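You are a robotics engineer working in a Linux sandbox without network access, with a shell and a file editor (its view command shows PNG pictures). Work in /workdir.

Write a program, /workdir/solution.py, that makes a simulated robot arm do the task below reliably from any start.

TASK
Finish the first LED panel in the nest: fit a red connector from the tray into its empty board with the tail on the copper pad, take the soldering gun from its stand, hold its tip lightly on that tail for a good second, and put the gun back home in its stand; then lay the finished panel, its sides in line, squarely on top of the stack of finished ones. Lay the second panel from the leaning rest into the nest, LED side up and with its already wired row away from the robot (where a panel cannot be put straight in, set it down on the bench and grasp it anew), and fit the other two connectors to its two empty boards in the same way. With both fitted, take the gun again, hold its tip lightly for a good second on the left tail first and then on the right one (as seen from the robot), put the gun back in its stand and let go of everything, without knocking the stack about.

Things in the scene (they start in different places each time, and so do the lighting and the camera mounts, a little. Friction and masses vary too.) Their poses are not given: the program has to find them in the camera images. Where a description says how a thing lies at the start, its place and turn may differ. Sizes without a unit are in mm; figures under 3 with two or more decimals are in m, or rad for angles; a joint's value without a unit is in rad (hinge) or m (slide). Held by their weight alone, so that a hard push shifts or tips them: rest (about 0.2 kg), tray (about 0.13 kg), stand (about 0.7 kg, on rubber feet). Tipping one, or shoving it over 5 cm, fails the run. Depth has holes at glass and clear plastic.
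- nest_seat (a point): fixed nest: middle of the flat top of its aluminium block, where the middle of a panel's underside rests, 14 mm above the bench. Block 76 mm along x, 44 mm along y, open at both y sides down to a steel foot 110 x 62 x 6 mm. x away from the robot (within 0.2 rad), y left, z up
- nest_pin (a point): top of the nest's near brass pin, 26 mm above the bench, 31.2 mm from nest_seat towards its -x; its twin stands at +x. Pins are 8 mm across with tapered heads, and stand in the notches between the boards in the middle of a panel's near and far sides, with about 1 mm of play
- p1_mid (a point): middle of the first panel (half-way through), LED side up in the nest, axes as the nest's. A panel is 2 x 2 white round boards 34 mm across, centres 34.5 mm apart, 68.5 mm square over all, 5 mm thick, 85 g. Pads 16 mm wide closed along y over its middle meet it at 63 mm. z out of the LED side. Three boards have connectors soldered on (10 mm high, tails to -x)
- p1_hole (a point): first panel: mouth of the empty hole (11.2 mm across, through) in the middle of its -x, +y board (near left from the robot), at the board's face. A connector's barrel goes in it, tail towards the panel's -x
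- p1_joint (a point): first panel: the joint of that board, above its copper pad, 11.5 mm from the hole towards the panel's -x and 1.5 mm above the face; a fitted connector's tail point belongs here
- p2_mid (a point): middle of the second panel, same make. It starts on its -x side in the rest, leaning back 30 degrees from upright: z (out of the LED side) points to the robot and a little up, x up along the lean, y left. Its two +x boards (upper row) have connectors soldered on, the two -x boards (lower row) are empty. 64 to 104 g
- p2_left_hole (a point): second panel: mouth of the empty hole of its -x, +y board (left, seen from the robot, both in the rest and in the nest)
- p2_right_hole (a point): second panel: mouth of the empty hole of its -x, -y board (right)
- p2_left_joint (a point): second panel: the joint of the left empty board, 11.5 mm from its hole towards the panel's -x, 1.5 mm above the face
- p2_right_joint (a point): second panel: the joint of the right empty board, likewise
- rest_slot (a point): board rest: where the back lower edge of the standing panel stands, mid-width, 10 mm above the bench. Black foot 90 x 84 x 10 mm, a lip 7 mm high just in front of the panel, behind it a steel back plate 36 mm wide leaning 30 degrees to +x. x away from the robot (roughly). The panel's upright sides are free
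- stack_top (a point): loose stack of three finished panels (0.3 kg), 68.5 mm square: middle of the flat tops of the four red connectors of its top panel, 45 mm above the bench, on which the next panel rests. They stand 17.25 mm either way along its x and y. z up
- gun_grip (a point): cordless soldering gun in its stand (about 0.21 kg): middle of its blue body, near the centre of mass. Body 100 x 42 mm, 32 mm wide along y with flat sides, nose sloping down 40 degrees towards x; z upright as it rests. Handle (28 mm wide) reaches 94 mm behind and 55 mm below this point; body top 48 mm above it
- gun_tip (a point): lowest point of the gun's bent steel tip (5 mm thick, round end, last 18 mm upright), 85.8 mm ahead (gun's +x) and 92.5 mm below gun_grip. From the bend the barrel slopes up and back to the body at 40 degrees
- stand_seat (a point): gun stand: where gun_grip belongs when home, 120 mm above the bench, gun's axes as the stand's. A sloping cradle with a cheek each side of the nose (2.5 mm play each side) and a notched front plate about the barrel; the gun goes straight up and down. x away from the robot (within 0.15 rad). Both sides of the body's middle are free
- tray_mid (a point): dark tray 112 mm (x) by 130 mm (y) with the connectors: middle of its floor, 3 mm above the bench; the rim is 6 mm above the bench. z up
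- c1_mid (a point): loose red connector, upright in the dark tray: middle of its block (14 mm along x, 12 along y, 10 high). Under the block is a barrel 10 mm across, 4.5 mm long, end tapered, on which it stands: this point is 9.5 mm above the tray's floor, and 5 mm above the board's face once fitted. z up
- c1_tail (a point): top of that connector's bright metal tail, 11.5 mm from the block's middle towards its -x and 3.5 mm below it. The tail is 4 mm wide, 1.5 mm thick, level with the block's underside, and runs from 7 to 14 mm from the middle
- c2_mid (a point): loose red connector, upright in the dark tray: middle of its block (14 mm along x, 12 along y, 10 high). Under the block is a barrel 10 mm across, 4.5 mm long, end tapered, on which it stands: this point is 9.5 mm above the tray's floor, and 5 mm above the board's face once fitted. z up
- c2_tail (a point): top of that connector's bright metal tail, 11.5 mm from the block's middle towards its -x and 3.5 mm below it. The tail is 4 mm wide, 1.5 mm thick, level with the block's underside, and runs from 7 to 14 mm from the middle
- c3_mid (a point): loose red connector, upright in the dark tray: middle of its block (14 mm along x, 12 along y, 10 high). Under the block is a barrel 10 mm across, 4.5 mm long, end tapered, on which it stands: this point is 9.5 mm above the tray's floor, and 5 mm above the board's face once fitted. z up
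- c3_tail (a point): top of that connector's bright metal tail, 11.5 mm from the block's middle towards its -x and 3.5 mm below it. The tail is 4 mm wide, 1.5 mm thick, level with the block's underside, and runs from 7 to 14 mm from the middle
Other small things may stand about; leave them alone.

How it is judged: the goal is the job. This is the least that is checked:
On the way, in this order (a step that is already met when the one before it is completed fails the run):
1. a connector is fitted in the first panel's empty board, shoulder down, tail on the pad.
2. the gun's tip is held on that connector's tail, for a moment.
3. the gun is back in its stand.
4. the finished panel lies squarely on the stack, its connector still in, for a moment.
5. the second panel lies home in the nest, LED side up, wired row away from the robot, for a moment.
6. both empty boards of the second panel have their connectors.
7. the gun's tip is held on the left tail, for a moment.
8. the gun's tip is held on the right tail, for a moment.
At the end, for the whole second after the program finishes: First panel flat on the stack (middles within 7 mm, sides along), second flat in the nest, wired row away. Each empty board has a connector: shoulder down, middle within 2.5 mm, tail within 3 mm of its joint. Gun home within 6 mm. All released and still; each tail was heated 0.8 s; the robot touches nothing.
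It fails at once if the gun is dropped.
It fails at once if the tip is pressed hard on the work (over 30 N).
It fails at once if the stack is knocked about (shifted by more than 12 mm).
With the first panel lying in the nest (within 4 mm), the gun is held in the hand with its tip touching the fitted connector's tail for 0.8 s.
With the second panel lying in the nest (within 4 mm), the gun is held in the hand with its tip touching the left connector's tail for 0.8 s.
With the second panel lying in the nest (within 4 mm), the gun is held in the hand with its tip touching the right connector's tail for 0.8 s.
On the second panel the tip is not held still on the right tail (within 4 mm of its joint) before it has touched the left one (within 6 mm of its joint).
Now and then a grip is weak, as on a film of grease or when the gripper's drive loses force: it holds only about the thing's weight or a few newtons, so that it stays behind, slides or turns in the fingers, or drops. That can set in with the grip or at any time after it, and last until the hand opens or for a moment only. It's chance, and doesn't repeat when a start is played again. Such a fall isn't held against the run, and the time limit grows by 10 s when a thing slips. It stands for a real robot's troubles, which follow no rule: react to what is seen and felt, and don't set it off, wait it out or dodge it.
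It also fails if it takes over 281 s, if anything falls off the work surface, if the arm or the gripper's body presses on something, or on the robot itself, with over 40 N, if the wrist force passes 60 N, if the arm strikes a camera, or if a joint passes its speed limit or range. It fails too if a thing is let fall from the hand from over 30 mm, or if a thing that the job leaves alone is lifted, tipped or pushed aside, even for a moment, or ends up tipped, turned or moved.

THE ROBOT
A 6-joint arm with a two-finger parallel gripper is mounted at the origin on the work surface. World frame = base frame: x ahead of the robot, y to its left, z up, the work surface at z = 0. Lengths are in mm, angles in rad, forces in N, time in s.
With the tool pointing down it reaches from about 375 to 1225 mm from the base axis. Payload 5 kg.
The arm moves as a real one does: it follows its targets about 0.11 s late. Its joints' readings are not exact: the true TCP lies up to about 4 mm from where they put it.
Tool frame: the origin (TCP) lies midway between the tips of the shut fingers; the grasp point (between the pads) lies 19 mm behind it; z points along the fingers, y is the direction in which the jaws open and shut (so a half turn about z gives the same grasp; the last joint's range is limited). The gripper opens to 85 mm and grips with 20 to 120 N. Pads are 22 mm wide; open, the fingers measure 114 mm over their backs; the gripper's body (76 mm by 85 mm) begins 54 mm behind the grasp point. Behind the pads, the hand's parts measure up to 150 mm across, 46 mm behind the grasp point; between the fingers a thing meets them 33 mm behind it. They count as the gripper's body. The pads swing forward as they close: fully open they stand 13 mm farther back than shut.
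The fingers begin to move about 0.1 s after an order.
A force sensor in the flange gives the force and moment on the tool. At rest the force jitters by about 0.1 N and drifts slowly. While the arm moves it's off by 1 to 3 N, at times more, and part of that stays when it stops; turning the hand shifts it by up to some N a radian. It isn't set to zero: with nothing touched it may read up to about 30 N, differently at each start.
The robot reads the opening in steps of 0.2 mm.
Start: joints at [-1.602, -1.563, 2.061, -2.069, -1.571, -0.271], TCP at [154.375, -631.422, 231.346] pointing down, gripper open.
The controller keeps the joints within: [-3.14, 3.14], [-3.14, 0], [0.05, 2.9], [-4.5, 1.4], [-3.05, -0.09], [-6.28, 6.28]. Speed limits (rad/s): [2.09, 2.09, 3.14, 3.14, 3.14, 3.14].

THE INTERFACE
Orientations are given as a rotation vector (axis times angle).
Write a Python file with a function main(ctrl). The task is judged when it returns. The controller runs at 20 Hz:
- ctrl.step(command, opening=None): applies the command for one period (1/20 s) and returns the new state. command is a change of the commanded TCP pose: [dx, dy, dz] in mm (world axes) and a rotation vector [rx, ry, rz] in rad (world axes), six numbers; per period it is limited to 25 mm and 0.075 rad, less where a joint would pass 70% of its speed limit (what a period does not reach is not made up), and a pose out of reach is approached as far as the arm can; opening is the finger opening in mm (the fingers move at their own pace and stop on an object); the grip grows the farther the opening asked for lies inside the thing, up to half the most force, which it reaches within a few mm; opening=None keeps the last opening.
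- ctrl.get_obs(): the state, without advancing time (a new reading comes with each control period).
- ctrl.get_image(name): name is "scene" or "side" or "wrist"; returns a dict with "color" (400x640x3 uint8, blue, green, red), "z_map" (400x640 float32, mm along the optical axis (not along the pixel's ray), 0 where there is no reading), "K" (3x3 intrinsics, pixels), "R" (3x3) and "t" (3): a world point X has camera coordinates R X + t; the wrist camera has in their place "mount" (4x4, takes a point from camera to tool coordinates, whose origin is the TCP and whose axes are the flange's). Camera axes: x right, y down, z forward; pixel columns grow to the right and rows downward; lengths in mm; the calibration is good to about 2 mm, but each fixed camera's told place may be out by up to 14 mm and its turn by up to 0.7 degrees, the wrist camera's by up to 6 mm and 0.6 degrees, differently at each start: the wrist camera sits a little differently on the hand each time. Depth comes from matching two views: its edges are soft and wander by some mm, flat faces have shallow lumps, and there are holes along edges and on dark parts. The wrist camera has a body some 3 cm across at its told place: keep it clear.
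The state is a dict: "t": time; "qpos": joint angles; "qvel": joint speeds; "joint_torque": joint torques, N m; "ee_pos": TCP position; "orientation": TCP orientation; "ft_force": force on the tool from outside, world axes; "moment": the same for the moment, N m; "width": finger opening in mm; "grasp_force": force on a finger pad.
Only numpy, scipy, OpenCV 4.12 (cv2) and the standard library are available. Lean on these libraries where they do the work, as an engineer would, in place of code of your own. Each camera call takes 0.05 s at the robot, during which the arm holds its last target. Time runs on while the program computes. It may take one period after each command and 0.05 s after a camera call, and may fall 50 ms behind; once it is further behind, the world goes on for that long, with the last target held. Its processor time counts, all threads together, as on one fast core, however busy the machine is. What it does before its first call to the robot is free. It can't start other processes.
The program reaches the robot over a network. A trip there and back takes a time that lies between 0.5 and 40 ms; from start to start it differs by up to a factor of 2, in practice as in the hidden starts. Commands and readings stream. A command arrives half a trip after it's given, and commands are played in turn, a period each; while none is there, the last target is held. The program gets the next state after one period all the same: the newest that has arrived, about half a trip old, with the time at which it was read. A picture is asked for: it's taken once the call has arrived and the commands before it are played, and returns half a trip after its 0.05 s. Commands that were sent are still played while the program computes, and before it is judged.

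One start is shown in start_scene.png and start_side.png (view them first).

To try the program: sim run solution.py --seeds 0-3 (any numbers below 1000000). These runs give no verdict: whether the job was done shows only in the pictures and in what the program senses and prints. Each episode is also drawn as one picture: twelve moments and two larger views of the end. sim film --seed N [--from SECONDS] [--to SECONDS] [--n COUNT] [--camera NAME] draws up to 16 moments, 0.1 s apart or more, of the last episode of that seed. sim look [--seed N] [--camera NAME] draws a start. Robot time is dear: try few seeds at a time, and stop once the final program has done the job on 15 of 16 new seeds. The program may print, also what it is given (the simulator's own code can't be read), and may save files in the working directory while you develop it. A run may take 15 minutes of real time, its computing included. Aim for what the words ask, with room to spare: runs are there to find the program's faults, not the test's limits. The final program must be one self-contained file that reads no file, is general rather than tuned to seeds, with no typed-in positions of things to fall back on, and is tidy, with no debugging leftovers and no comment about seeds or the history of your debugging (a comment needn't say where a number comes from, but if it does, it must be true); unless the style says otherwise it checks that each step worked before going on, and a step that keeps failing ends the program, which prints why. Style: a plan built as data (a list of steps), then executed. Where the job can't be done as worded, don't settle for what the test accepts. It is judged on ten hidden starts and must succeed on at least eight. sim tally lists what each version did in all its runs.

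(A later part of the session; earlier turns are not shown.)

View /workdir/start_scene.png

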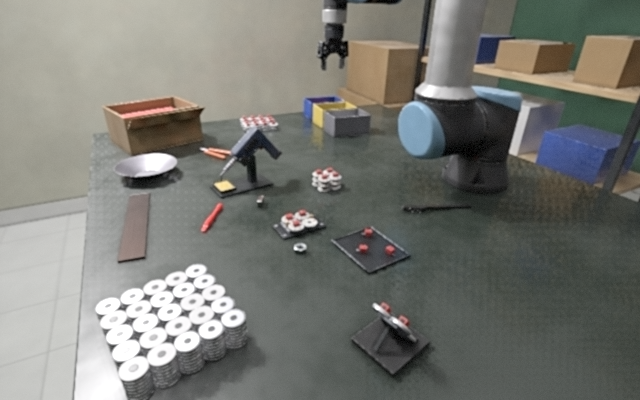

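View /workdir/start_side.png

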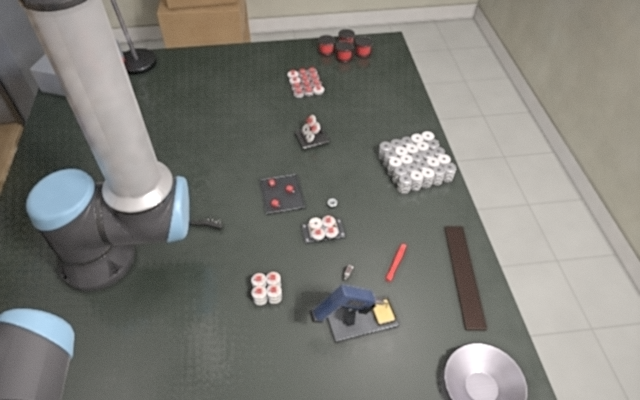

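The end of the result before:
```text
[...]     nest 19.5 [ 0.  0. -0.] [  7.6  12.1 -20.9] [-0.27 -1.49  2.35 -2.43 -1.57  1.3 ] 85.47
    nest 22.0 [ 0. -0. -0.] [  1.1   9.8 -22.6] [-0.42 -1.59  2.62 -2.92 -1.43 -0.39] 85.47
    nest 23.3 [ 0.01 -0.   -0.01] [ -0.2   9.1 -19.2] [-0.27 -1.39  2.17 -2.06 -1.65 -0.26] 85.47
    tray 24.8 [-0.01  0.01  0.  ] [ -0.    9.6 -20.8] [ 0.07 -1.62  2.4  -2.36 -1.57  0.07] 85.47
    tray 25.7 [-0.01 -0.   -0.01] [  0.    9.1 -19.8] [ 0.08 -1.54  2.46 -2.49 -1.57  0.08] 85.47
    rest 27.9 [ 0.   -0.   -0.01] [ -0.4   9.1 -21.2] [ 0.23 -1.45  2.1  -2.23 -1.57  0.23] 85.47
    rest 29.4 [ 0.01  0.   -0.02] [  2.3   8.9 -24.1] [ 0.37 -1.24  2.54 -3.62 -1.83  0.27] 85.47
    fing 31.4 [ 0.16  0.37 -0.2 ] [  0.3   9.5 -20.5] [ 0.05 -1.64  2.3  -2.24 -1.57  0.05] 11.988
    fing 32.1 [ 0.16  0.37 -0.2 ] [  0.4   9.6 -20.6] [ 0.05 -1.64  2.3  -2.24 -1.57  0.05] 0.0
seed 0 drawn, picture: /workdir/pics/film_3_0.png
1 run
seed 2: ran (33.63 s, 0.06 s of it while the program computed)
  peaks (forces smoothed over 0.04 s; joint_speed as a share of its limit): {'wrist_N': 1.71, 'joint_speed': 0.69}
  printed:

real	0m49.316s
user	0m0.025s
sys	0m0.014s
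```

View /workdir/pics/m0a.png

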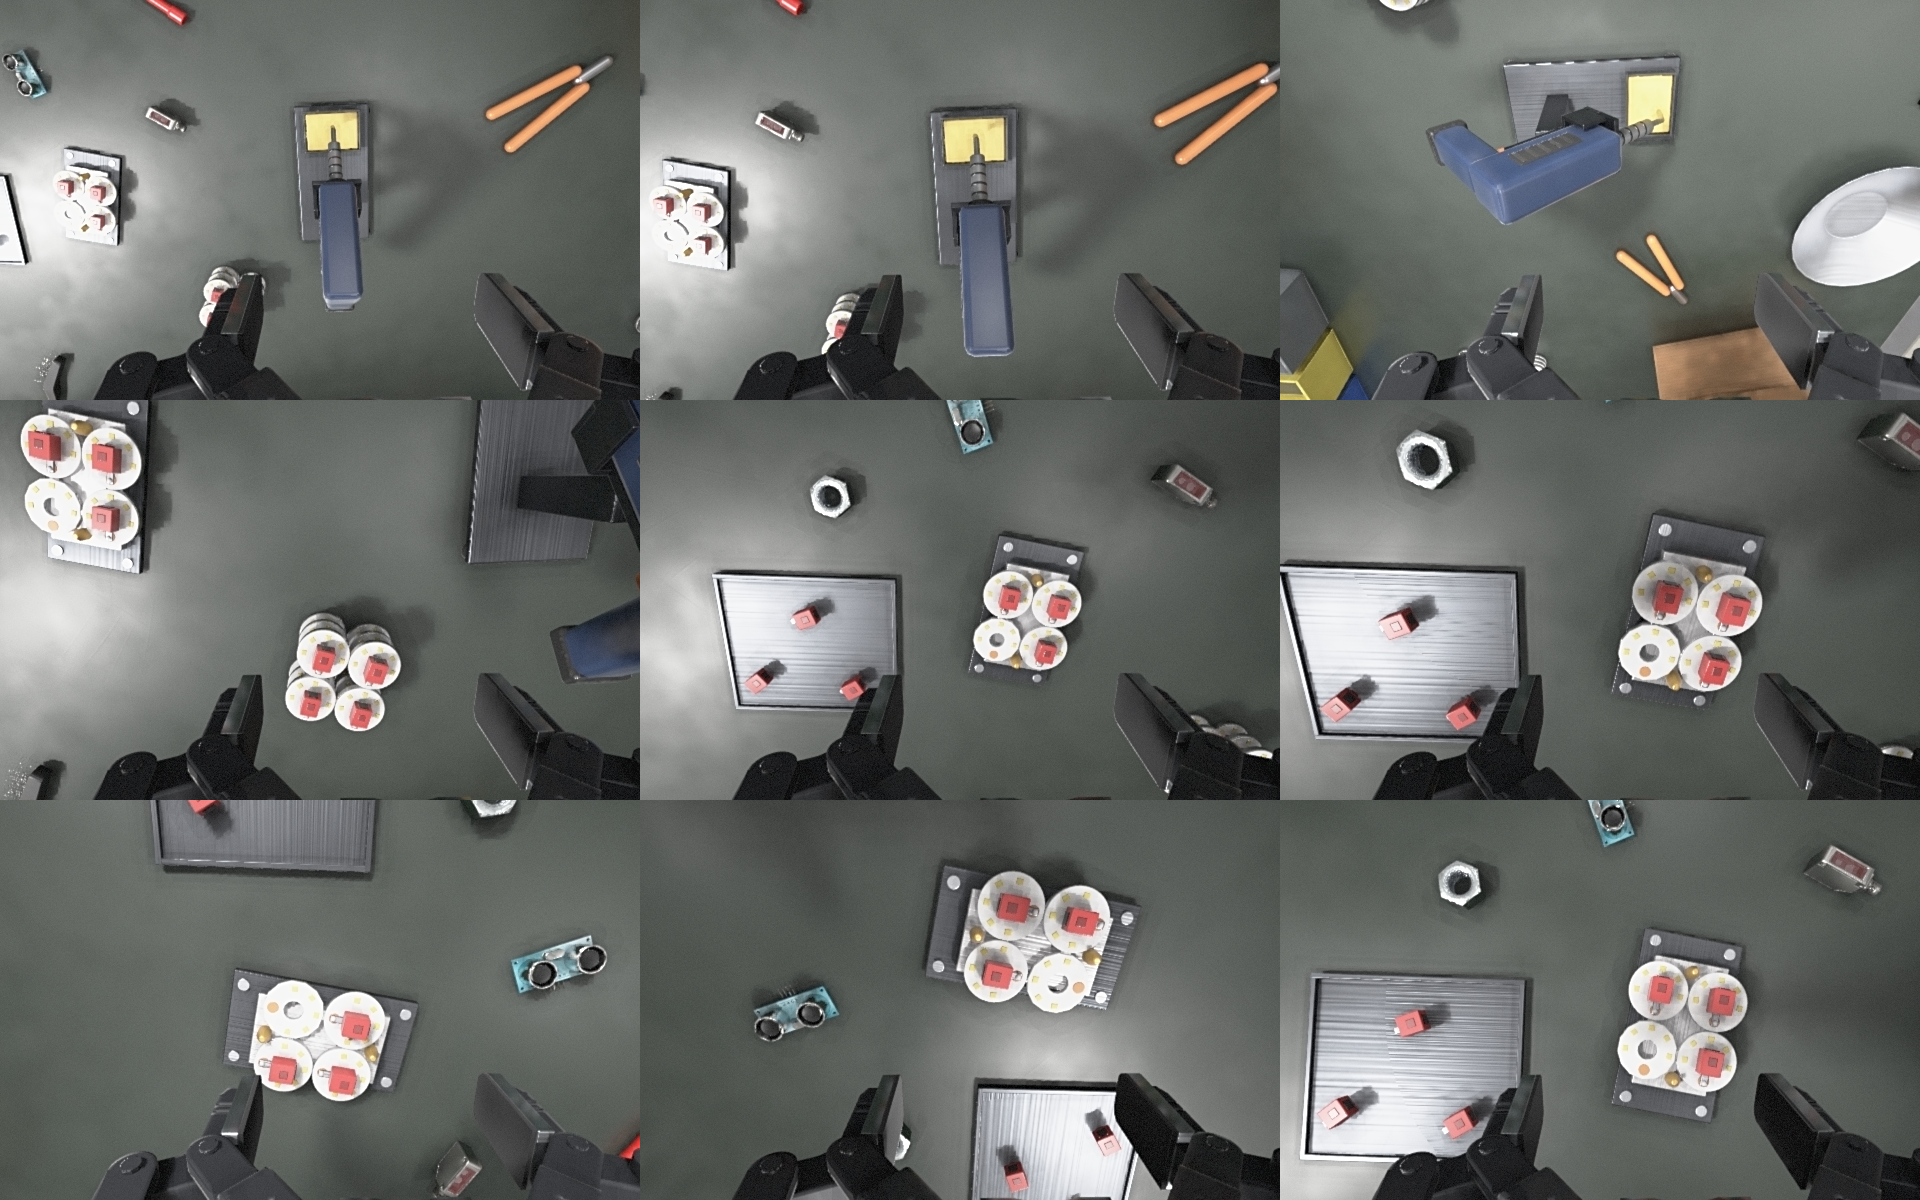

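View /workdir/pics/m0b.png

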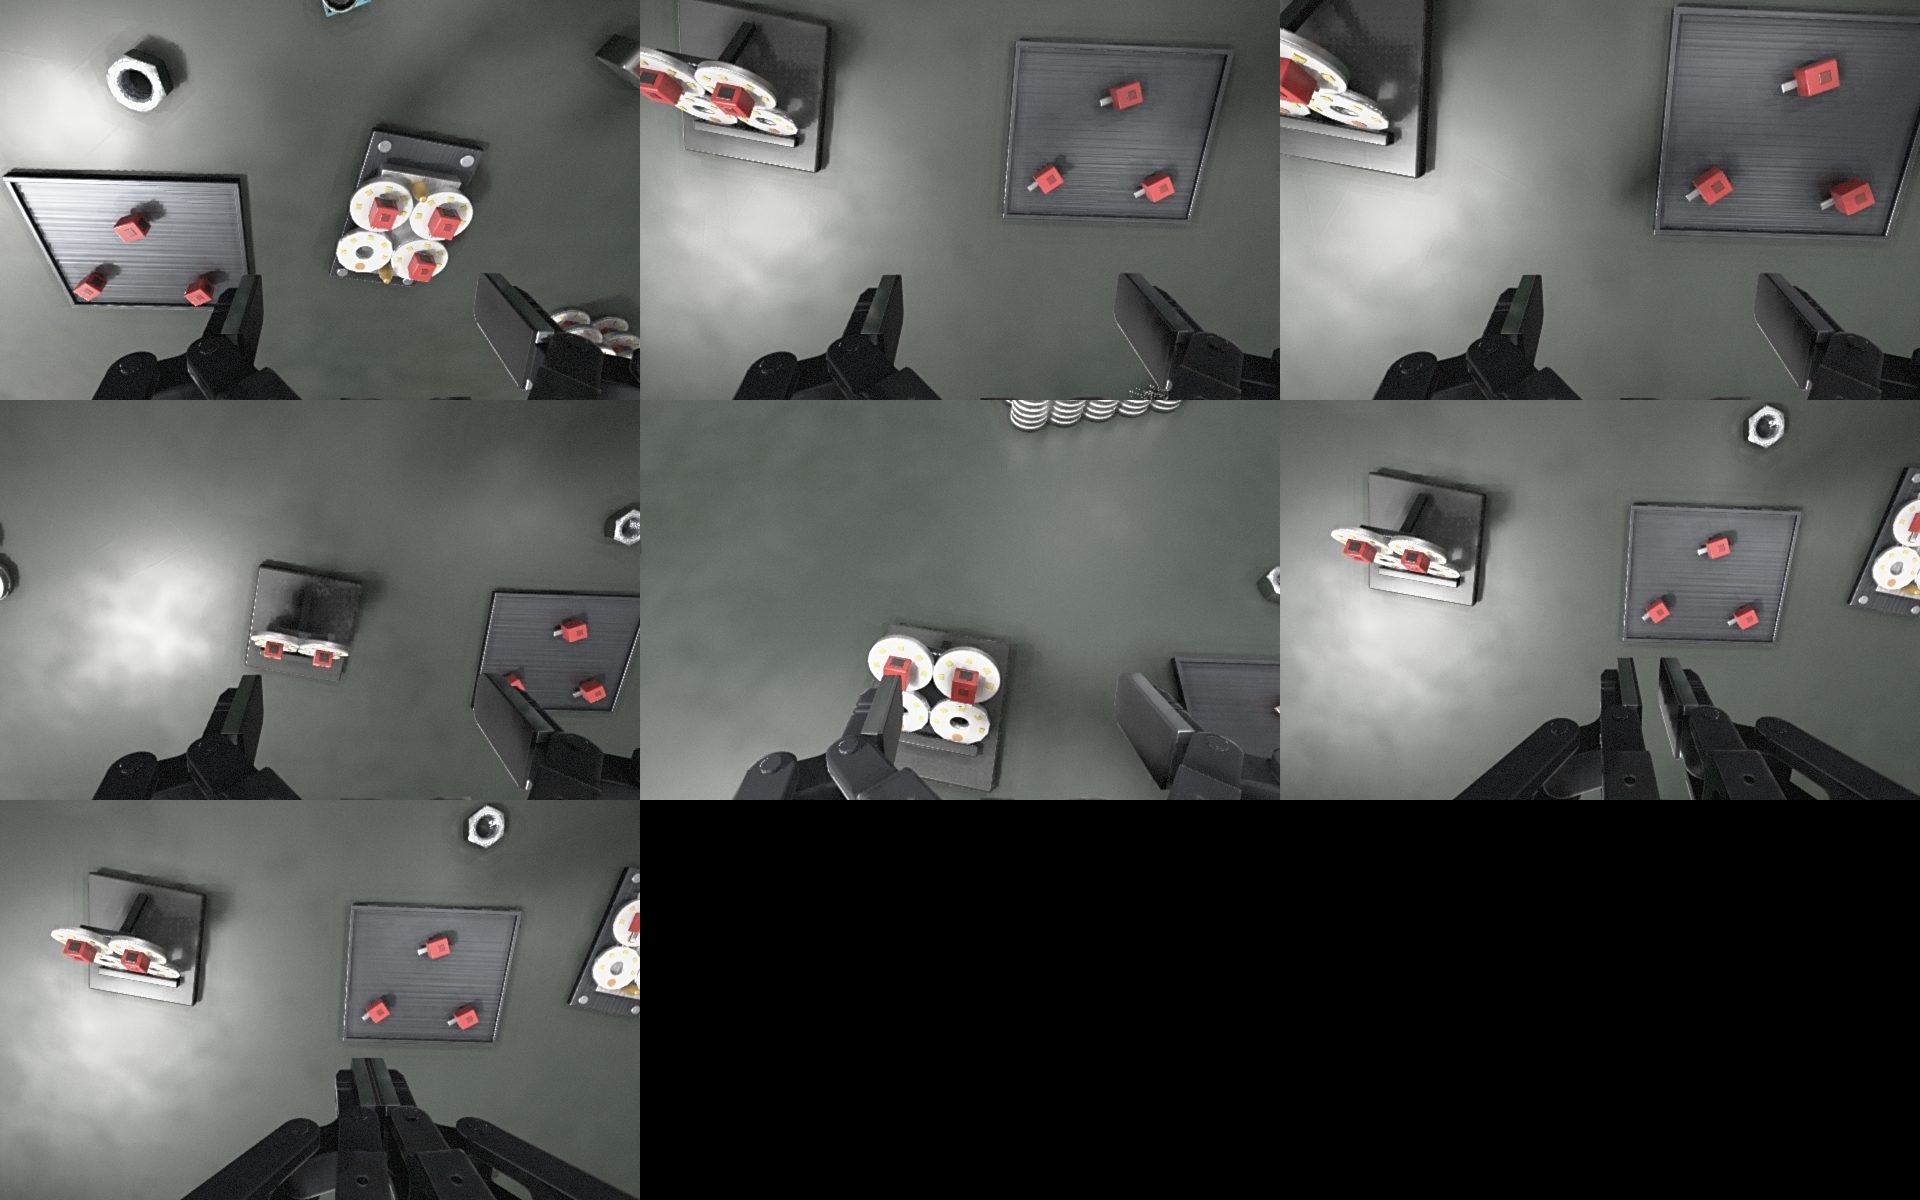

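```bash
cd /workdir; cat > dev/z.py <<'E'
import numpy as np, pickle, glob, cv2,sys
F=[pickle.load(open(f,'rb')) for f in sorted(glob.glob('data/p1*'))]
def crop(k,i,x,y,w=200): return cv2.resize(F[k]['shots'][i]['color'][y:y+w,x:x+w],(800,800),interpolation=cv2.INTER_CUBIC)
cv2.imwrite('pics/z.png',np.vstack([np.hstack([crop(0,5,315,120),crop(0,7,295,45)]),np.hstack([crop(0,11,400,40),crop(0,1,240,95)])]))
from scipy.spatial.transform import Rotation as Rot
ims=[]
for i in (1,2,3,5,11,13):
    I=F[0]['shots'][i];o=I['obs'];T=np.eye(4);T[:3,:3]=Rot.from_rotvec(o['orientation']).as_matrix();T[:3,3]=o['ee_pos'];T=T@I['mount']
    v,u=np.mgrid[:400,:640];z=I['z_map']
    W=((np.stack([u,v,1+0*u],-1)@np.linalg.inv(I['K']).T)*z[...,None])@T[:3,:3].T+T[:3,3]
    h=cv2.applyColorMap(np.clip((W[...,2]+10)*(1.3 if i<3 else 4),0,255).astype(np.uint8),cv2.COLORMAP_TURBO);h[z==0]=0;ims.append(h)
    m=(z>0)&(abs(W[...,2])<8);A=np.c_[W[m][:,:2]-o['ee_pos'][:2],np.ones(m.sum())];c=np.linalg.lstsq(A,W[m][:,2])[0];print(c,np.std(A@c-W[m][:,2]))
cv2.imwrite('pics/d.png',np.vstack([np.hstack(ims[:3]),np.hstack(ims[3:])]))
E
python3 dev/z.py
```

View /workdir/pics/z.png

View /workdir/pics/d.png

View /workdir/pics/m1a.png

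```text
[-2.08319159e-03  5.87195871e-03  2.92069199e+00] 0.8951172746059775
[-0.0072361  -0.00606     4.21721997] 0.9672402265660961
[-2.13369272e-03  6.07533585e-03  2.67602200e+00] 0.8503094012949095
[-0.00421912  0.01066439  3.10462487] 1.2894743387119314
[7.24504897e-03 5.13935605e-04 3.38435897e+00] 1.328429927893352
[-0.00134181  0.00486085 -0.31976351] 1.1610362106324401
```

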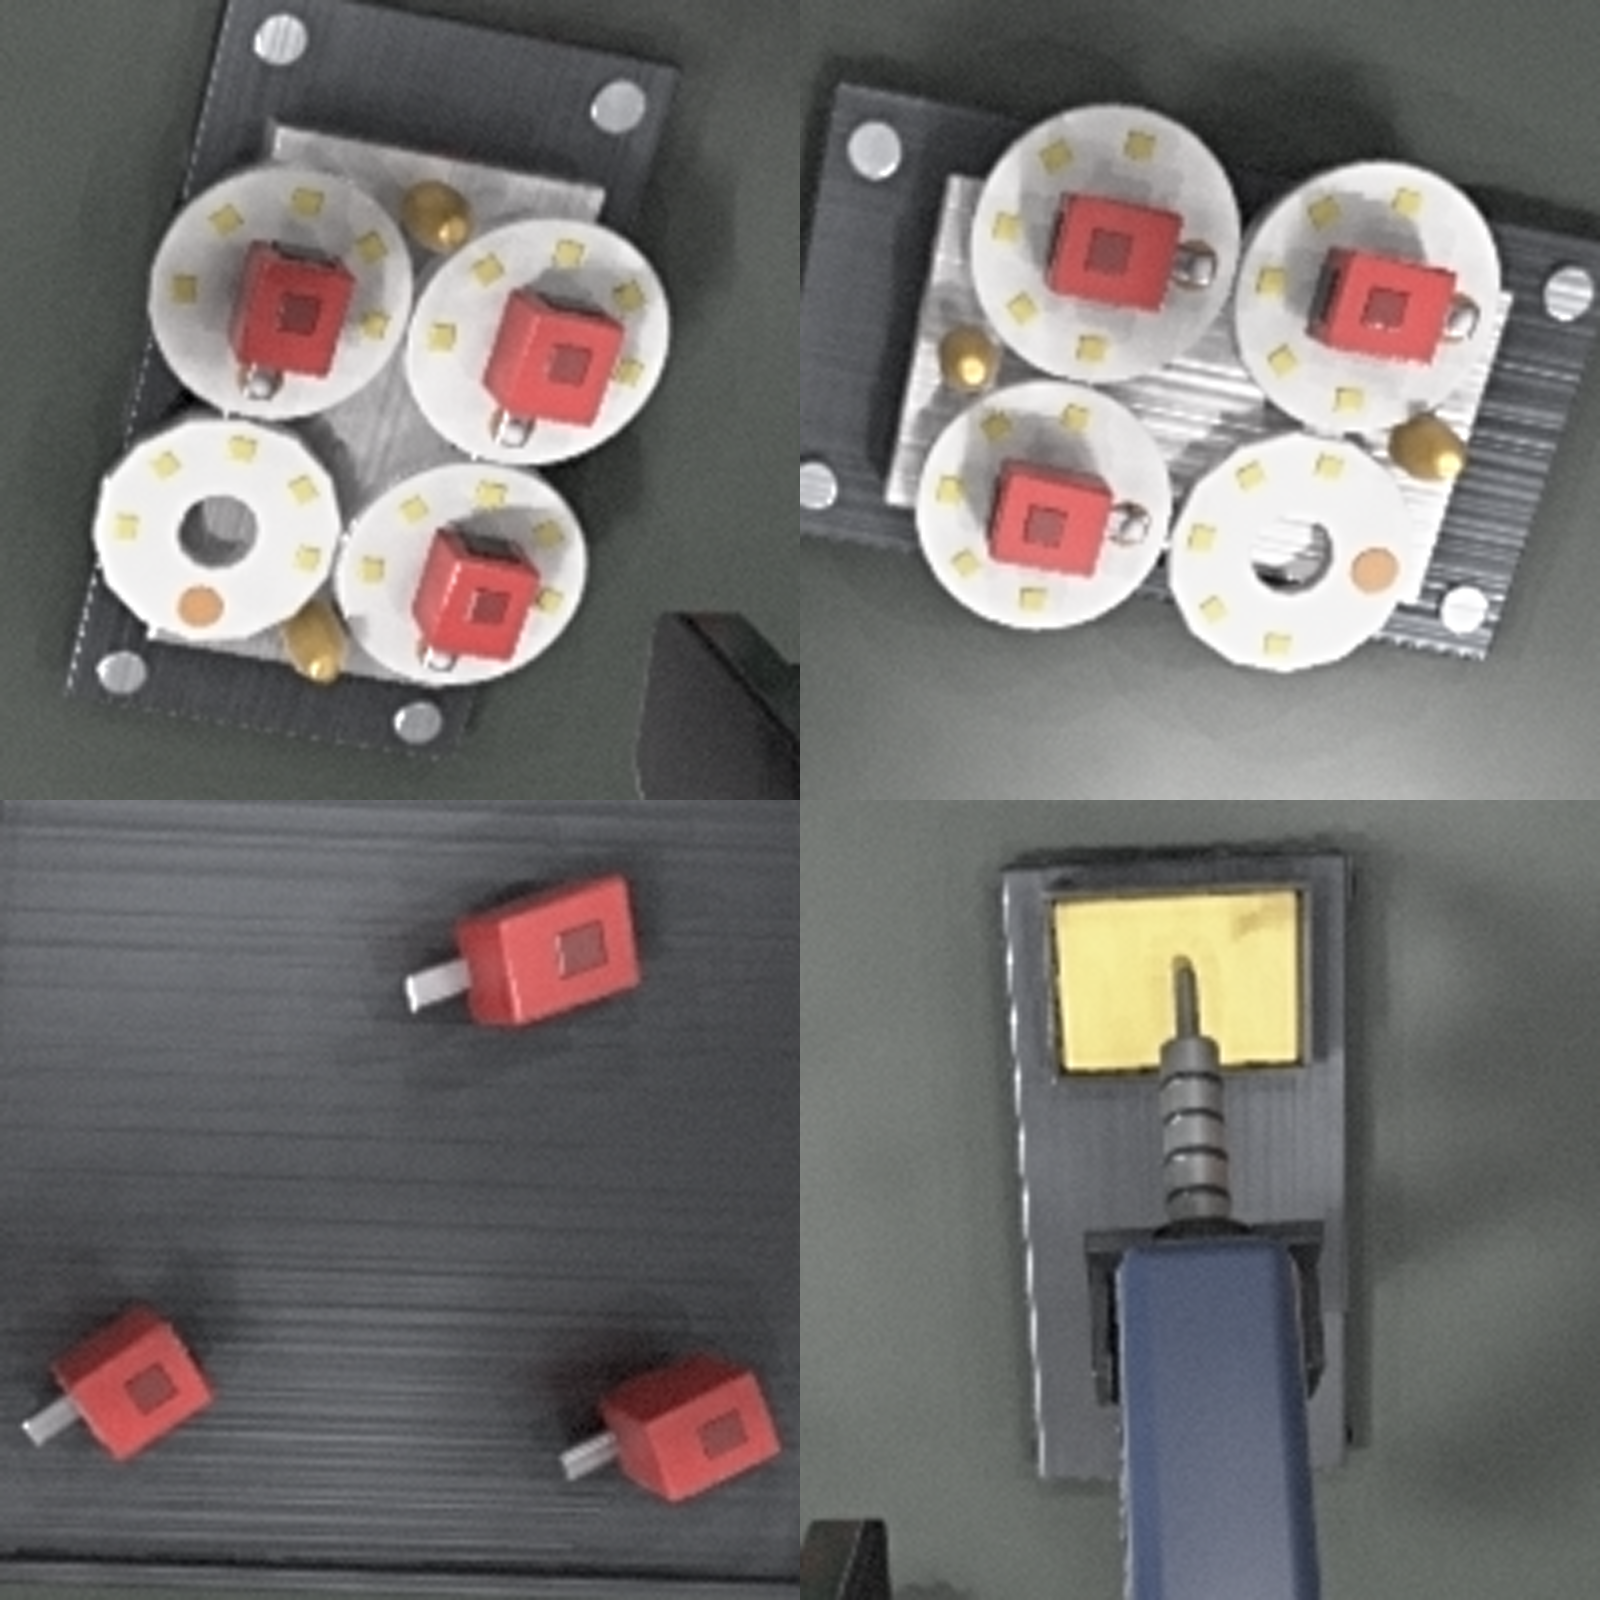

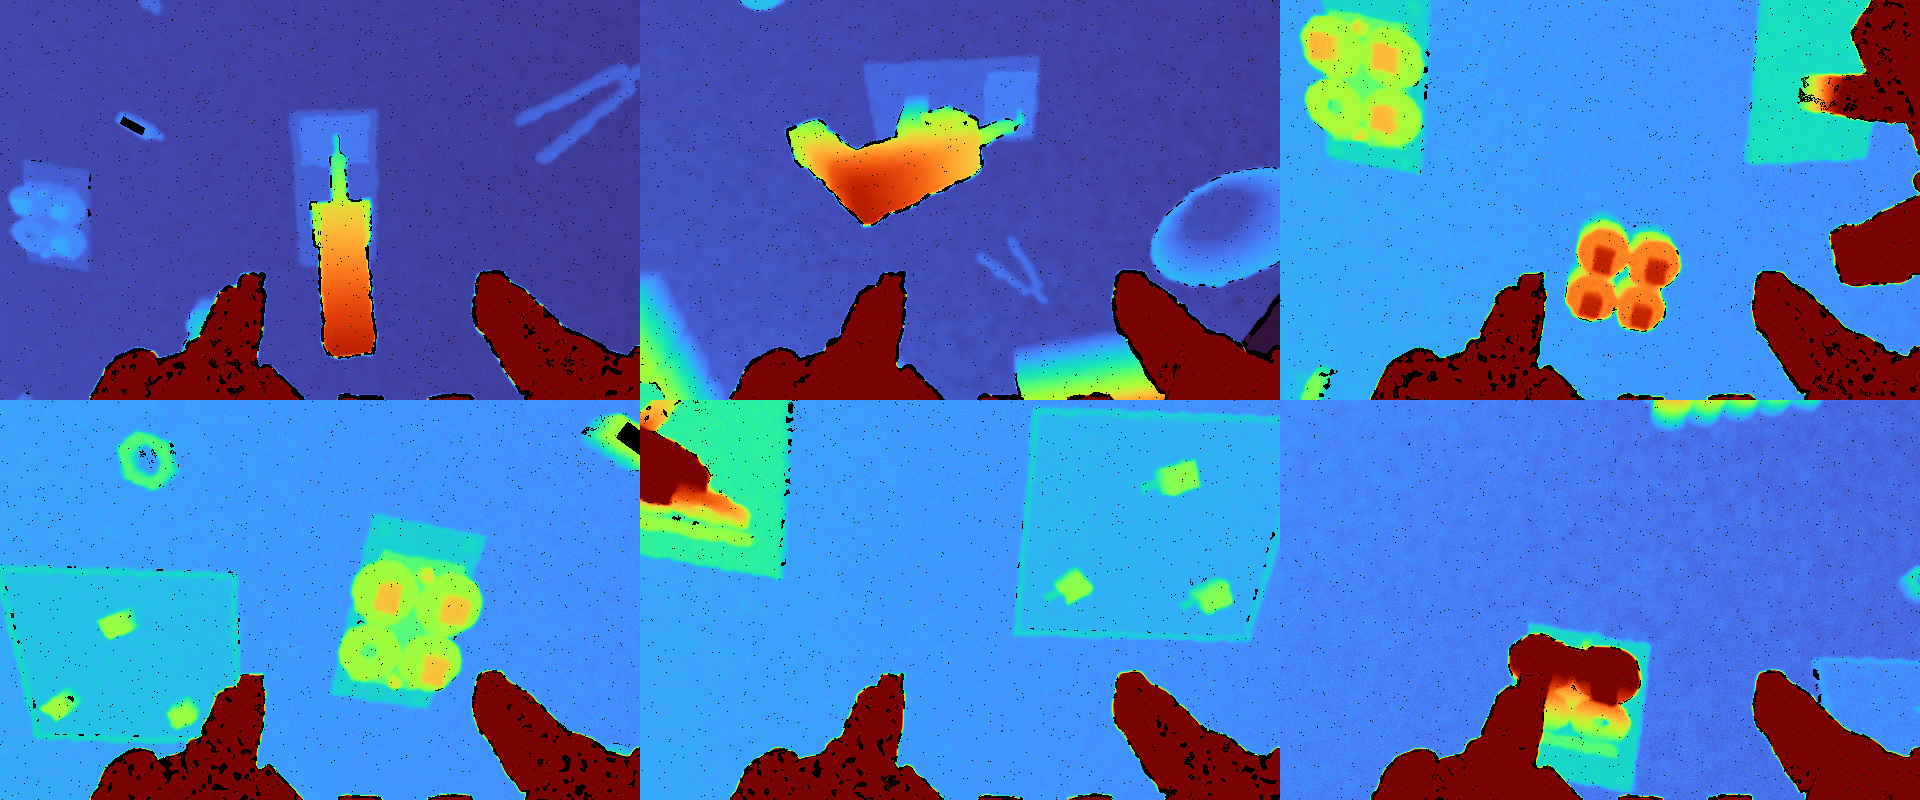

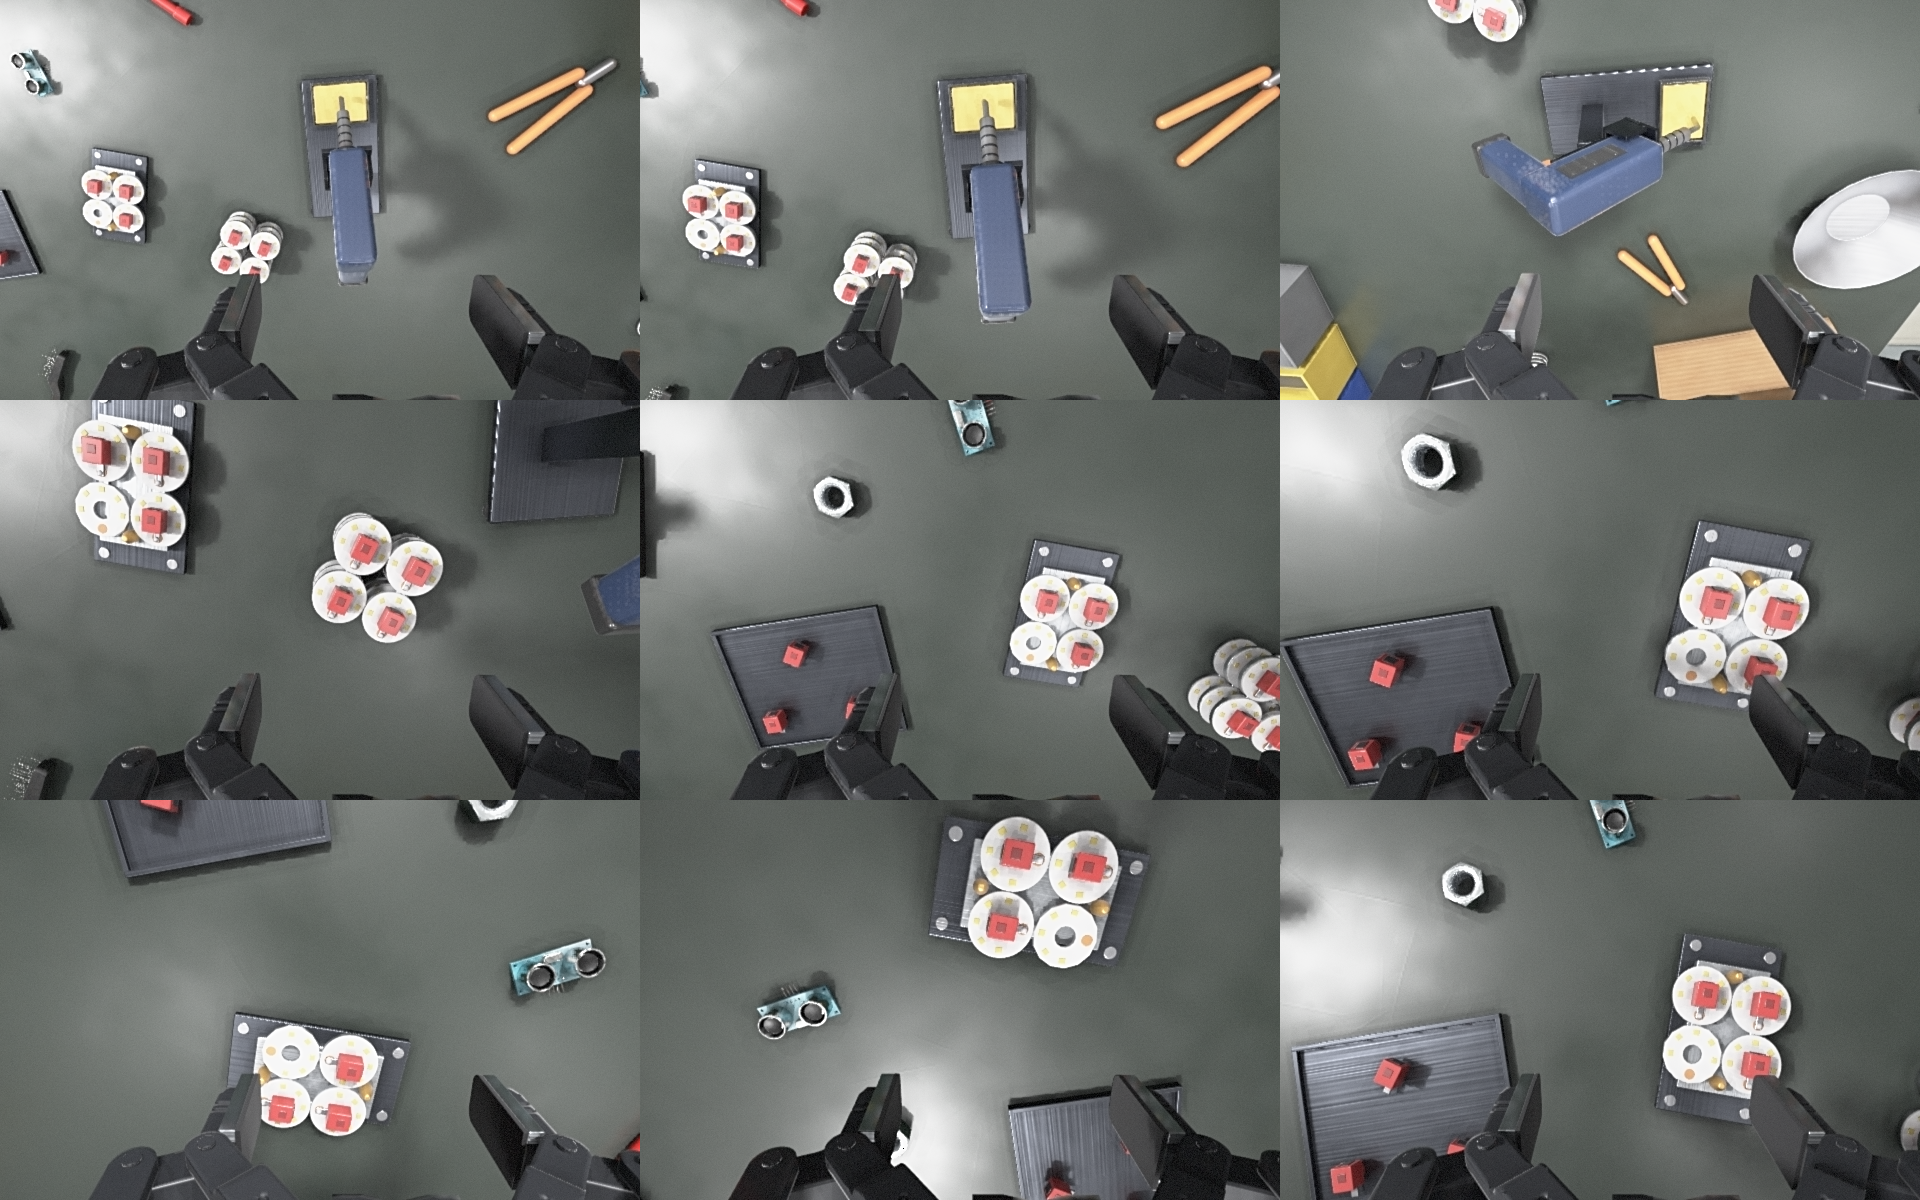

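```bash
cd /workdir; cat > dev/ba.py <<'E'
import numpy as np, pickle, glob, cv2,sys
from scipy.spatial.transform import Rotation as Rot
from scipy.optimize import least_squares
from scipy import ndimage as ndi
np.set_printoptions(precision=3,suppress=True,linewidth=160)
F=[pickle.load(open(f,'rb')) for f in sorted(glob.glob('data/p1*'))]
def TT(v): T=np.eye(4);T[:3,:3]=Rot.from_rotvec(v[3:]).as_matrix();T[:3,3]=v[:3];return T
def ap(T,P): return P@T[:3,:3].T+T[:3,3]
def leds(I):
    c=cv2.GaussianBlur(I['color'].astype(np.float32),(0,0),.7);b,g,r=c[...,0],c[...,1],c[...,2]
    y=(g-b)-1.5*np.maximum(r-g-8,0)
    lab,n=ndi.label((y>25)&(g>110));out=[]
    for i,s in enumerate(ndi.find_objects(lab)):
        s=tuple(slice(max(a.start-2,0),a.stop+2) for a in s);m=lab[s]==i+1
        if not 6<m.sum()<120: continue
        w=np.clip(y[s]-.35*y[s][m].max(),0,.35*y[s][m].max())*ndi.binary_dilation(m);v,u=ndi.center_of_mass(w);z=I['z_map'][s][m];z=z[z>0]
        if len(z): out.append((u+s[1].start,v+s[0].start,np.median(z),w.sum()/w.max()*(np.median(z)/366)**2,y[s][m].max()))
    return np.array(out),y
for D in F:
    S=[s for s in D['shots'] if s['tag']=='nest'];ys=[]
    for I in S:
        I['T']=TT(np.r_[I['obs']['ee_pos'],I['obs']['orientation']]);L,y=leds(I);I['L']=L;ys.append(np.clip(y*3,0,255))
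        I['W']=ap(I['T']@I['mount'],np.c_[L[:,:2],np.ones(len(L))]@np.linalg.inv(I['K']).T*L[:,2:3])
    cv2.imwrite('pics/y.png',np.vstack([np.hstack(ys[:3]),np.hstack(ys[3:])]))
    print(np.c_[S[1]['W'],S[1]['L'][:,3:]])
    C=np.array([[a,b] for a in(-17.25,17.25) for b in(-17.25,17.25)])
    def model(o): return np.c_[(C[:,None]+o[None]).reshape(-1,2),np.zeros(20)]
    def ring(r,a,b): an=np.array([-b,-a,0,a,b]);return r*np.c_[np.cos(an),np.sin(an)]
    M=model(ring(12.5,.9,1.8));W=S[1]['W'];best=None
    for yaw in np.arange(-.3,.3,.02):
      for dx in range(-14,8):
        for dy in range(-8,9):
            p=np.r_[np.median(W,0)*[0,0,1]+W.mean(0)*[1,1,0]+[dx,dy,0],0,0,yaw];c=np.minimum(np.linalg.norm(ap(TT(p),M)[:,None]-W,axis=2).min(0),3).sum()
            if best is None or c<best[0]:best=c,p
    p0=best[1];print(best)
    for I in S:
        X=ap(TT(p0),M);bb=None
        for dx in range(-14,15):
          for dy in range(-14,15):
            d=np.linalg.norm((X+[dx,dy,0])[:,None,:2]-I['W'][:,:2],axis=2);c=np.minimum(d.min(0),3).sum()
            if bb is None or c<bb[0]:bb=c,d
        d=bb[1];ok=(d.min(0)<3)&(I['L'][:,3]>.75*np.median(I['L'][:,3]));I['i']=d.argmin(0)[ok];I['uv']=I['L'][ok,:3]
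    for name,use,intr in(('all',range(6),0),('all+intr',range(6),1),('yaw',range(4),0),('1,2,4',[1,2,4],0),('1,3,4',[1,3,4],0)):
        def res(x,sep=0):
            M=model(ring(*x[12:15]));R=[]
            for k in use:
                I=S[k];P=ap(np.linalg.inv(I['T']@TT(np.r_[x[:3],0,0,0])@I['mount']@TT(np.r_[0,0,0,x[3:6]]))@TT(x[6:12]),M[I['i']]);n=P[:,:2]/P[:,2:]
                n=n*(1+intr*x[16]*(n**2).sum(1,keepdims=True));e=n*I['K'][0,0]*(1+intr*x[15])+I['K'][:2,2]+intr*x[17:19]-I['uv'][:,:2]
                R.append(e.ravel())
                if sep: print('   ',k,len(e),e.mean(0),e.std(0),'dz',np.mean(I['uv'][:,2]-P[:,2]).round(2),P[:,2].mean().round())
            return np.r_[np.concatenate(R),x[:3]*.03,x[15:]*.01]
        r=least_squares(res,np.r_[np.zeros(6),p0,12.5,.9,1.8,0,0,0,0],loss='soft_l1',f_scale=.3,x_scale='jac');print(name,r.x);res(r.x,1)
E
python3 dev/ba.py
```

```text
[[578.633 -18.906  22.1    11.134  41.795]
 [576.293  -8.724  22.038  10.569  41.995]
 [572.526 -27.548  21.842  10.512  36.73 ]
 [571.807 -52.903  21.66   10.271  47.963]
 [569.715 -42.484  22.262  10.968  45.561]
 [567.202  -3.588  22.229   9.781  34.125]
 [565.922 -61.473  21.694  10.43   39.094]
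 [562.056 -28.756  21.967  10.462  40.151]
 [560.375 -37.59   21.756  10.989  54.032]
 [555.285 -63.169  21.651   7.694  41.775]
 [544.722 -12.234  22.131   9.706  58.842]
 [542.349  -2.067  22.03    8.919  55.537]
 [538.602 -20.776  21.822   9.066  57.86 ]
 [537.884 -46.157  21.879  10.802  58.628]
 [535.543 -36.013  21.679   9.213  55.405]
 [533.208   3.003  22.04    9.37   56.742]
 [531.987 -54.794  21.805   9.895  35.51 ]
 [528.172 -22.054  21.752   9.158  52.387]
 [526.641 -30.763  22.194  10.273  51.358]
 [521.44  -56.401  21.81    7.213  42.888]
 [514.385 -23.274  26.654   5.581  42.228]]
(np.float64(19.367890005220268), array([546.274, -29.794,  21.879,   0.   ,   0.   ,  -0.2  ]))
all [  3.412  -3.396   1.556   0.003   0.008  -0.001 549.778 -28.062  20.755  -0.004  -0.002  -0.192  12.861   0.832   1.672   0.      0.      0.      0.   ]
    0 17 [ 0.001 -0.02 ] [0.124 0.084] dz 0.37 256.0
    1 19 [-0.058  0.089] [0.193 0.09 ] dz 0.29 193.0
    2 15 [ 0.14  -0.007] [0.09  0.098] dz 0.25 207.0
    3 20 [ 0.008 -0.107] [0.069 0.1  ] dz 0.26 191.0
    4 19 [-0.249  0.02 ] [0.181 0.156] dz 0.45 210.0
    5 17 [0.124 0.04 ] [0.149 0.105] dz 0.25 208.0
all+intr [  3.861  -3.615   0.258   0.004   0.007   0.    549.737 -28.055  20.759  -0.002  -0.002  -0.194  12.86    0.832   1.671   0.005   0.013  -0.723  -0.392]
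    0 17 [-0.009 -0.014] [0.12  0.088] dz -0.96 258.0
    1 19 [-0.047  0.082] [0.17  0.097] dz -1.04 195.0
    2 15 [ 0.12  -0.014] [0.089 0.102] dz -1.09 208.0
    3 20 [ 0.005 -0.097] [0.07 0.11] dz -1.11 193.0
    4 19 [-0.234  0.02 ] [0.186 0.157] dz -0.86 211.0
    5 17 [0.141 0.033] [0.153 0.091] dz -1.08 209.0
yaw [  3.364  -3.409   0.043   0.003   0.008  -0.002 549.833 -28.074  22.311  -0.006  -0.002  -0.191  12.848   0.834   1.673   0.      0.      0.      0.   ]
    0 17 [-0.034 -0.005] [0.122 0.083] dz 0.43 256.0
    1 19 [-0.077  0.103] [0.182 0.095] dz 0.35 193.0
    2 15 [ 0.12  -0.017] [0.096 0.104] dz 0.29 207.0
    3 20 [-0.009 -0.081] [0.066 0.094] dz 0.31 191.0
1,2,4 [  3.537  -2.298   1.487   0.003   0.002   0.003 549.606 -28.099  20.657  -0.003  -0.     -0.197  12.865   0.833   1.671   0.      0.      0.      0.   ]
    1 19 [-0.006 -0.   ] [0.179 0.092] dz 0.27 193.0
    2 15 [ 0.009 -0.005] [0.106 0.099] dz 0.05 207.0
    4 19 [-0.038  0.015] [0.177 0.162] dz 0.49 210.0
1,3,4 [  4.192  -2.417   1.799   0.001   0.002   0.011 549.558 -27.819  20.568  -0.005  -0.001  -0.204  12.86    0.834   1.673   0.      0.      0.      0.   ]
    1 19 [-0.004 -0.   ] [0.181 0.096] dz 0.25 193.0
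    3 20 [0.001 0.001] [0.073 0.098] dz 0.26 191.0
    4 19 [-0.04   0.015] [0.178 0.164] dz 0.48 210.0
[[ 575.309  -43.803   21.034    8.337   51.911]
 [ 572.889  -33.653   21.201    8.757   56.109]
 [ 573.743  -59.999   27.231    4.912   64.093]
 [ 569.573  -52.291   21.216    9.555   61.239]
 [ 569.463  -77.638   21.362    8.504   53.169]
 [ 567.063  -67.419   21.504    9.687   59.381]
 [ 563.746  -28.856   21.06     9.333   57.661]
 [ 563.638  -86.211   21.362    9.748   64.492]
 [ 559.179  -54.155   21.132    7.592   33.948]
 [ 557.697  -62.84    20.915    9.496   58.617]
 [ 541.422  -37.894   20.86     9.998   55.798]
 [ 538.902  -27.783   20.912    8.913   53.986]
 [ 535.422  -46.66    20.486    9.281   54.276]
 [ 535.556  -71.717   21.23    10.53    58.241]
 [ 532.732  -61.93    20.563    9.587   50.645]
 [ 529.776  -22.901   20.875   11.074   45.117]
 [ 529.601  -80.577   20.924    9.889   52.37 ]
 [ 525.352  -47.929   21.017   10.467   41.499]
 [ 523.974  -56.636   21.186   11.44    37.295]
 [ 481.043 -170.253    7.89     7.355   27.892]]
(np.float64(19.32625886930034), array([543.304, -55.557,  21.047,   0.   ,   0.   ,  -0.18 ]))
all [  5.192  -1.     -0.828   0.001  -0.004  -0.001 547.812 -54.098  20.909  -0.004  -0.002  -0.172  12.809   0.835   1.672   0.      0.      0.      0.   ]
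    0 12 [ 0.027 -0.007] [0.05  0.079] dz -1.19 258.0
    1 18 [-0.073  0.088] [0.158 0.08 ] dz -0.7 196.0
    2 13 [0.122 0.02 ] [0.049 0.095] dz -0.74 217.0
    3 20 [ 0.019 -0.074] [0.081 0.061] dz -0.76 185.0
    4 17 [-0.206  0.01 ] [0.2   0.177] dz -0.45 212.0
    5 11 [0.158 0.014] [0.106 0.111] dz -1.01 205.0
all+intr [  5.26   -1.1    -0.867   0.     -0.009   0.003 547.616 -54.037  20.978  -0.004  -0.001  -0.176  12.815   0.835   1.672  -0.001  -0.006  -2.17    0.133]
    0 12 [-0.003 -0.003] [0.058 0.082] dz -0.85 258.0
    1 18 [-0.051  0.091] [0.146 0.076] dz -0.38 196.0
    2 13 [0.076 0.004] [0.039 0.096] dz -0.72 217.0
    3 20 [ 0.011 -0.054] [0.078 0.086] dz -0.56 185.0
    4 17 [-0.173 -0.001] [0.205 0.182] dz -0.07 211.0
    5 11 [ 0.177 -0.011] [0.115 0.114] dz -0.73 205.0
yaw [  5.053  -1.113   0.06    0.001  -0.003  -0.005 548.06  -54.156  20.059  -0.003  -0.002  -0.169  12.798   0.837   1.673   0.      0.      0.      0.   ]
    0 12 [-0.031  0.001] [0.052 0.081] dz -1.08 258.0
    1 18 [-0.063  0.084] [0.157 0.077] dz -0.59 196.0
    2 13 [ 0.118 -0.018] [0.059 0.09 ] dz -0.66 217.0
    3 20 [-0.007 -0.062] [0.075 0.059] dz -0.7 185.0
1,2,4 [  5.045  -0.616  -0.904   0.001  -0.005   0.001 547.611 -54.155  20.794  -0.002  -0.002  -0.175  12.824   0.836   1.672   0.      0.      0.      0.   ]
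    1 18 [ 0.013 -0.001] [0.15  0.076] dz -0.76 196.0
    2 13 [-0.001 -0.003] [0.044 0.101] dz -0.85 217.0
    4 17 [-0.049  0.03 ] [0.185 0.19 ] dz -0.45 212.0
1,3,4 [  5.744  -0.442  -0.558  -0.002  -0.007   0.001 547.786 -54.05   20.631  -0.      0.001  -0.175  12.817   0.836   1.673   0.      0.      0.      0.   ]
    1 18 [ 0.012 -0.001] [0.152 0.078] dz -0.71 196.0
    3 20 [ 0.001 -0.001] [0.06  0.069] dz -0.74 185.0
    4 17 [-0.049  0.03 ] [0.184 0.191] dz -0.46 212.0
[ WARN:0@0.488] global loadsave.cpp:1063 imwrite_ Unsupported depth image for selected encoder is fallbacked to CV_8U.
```

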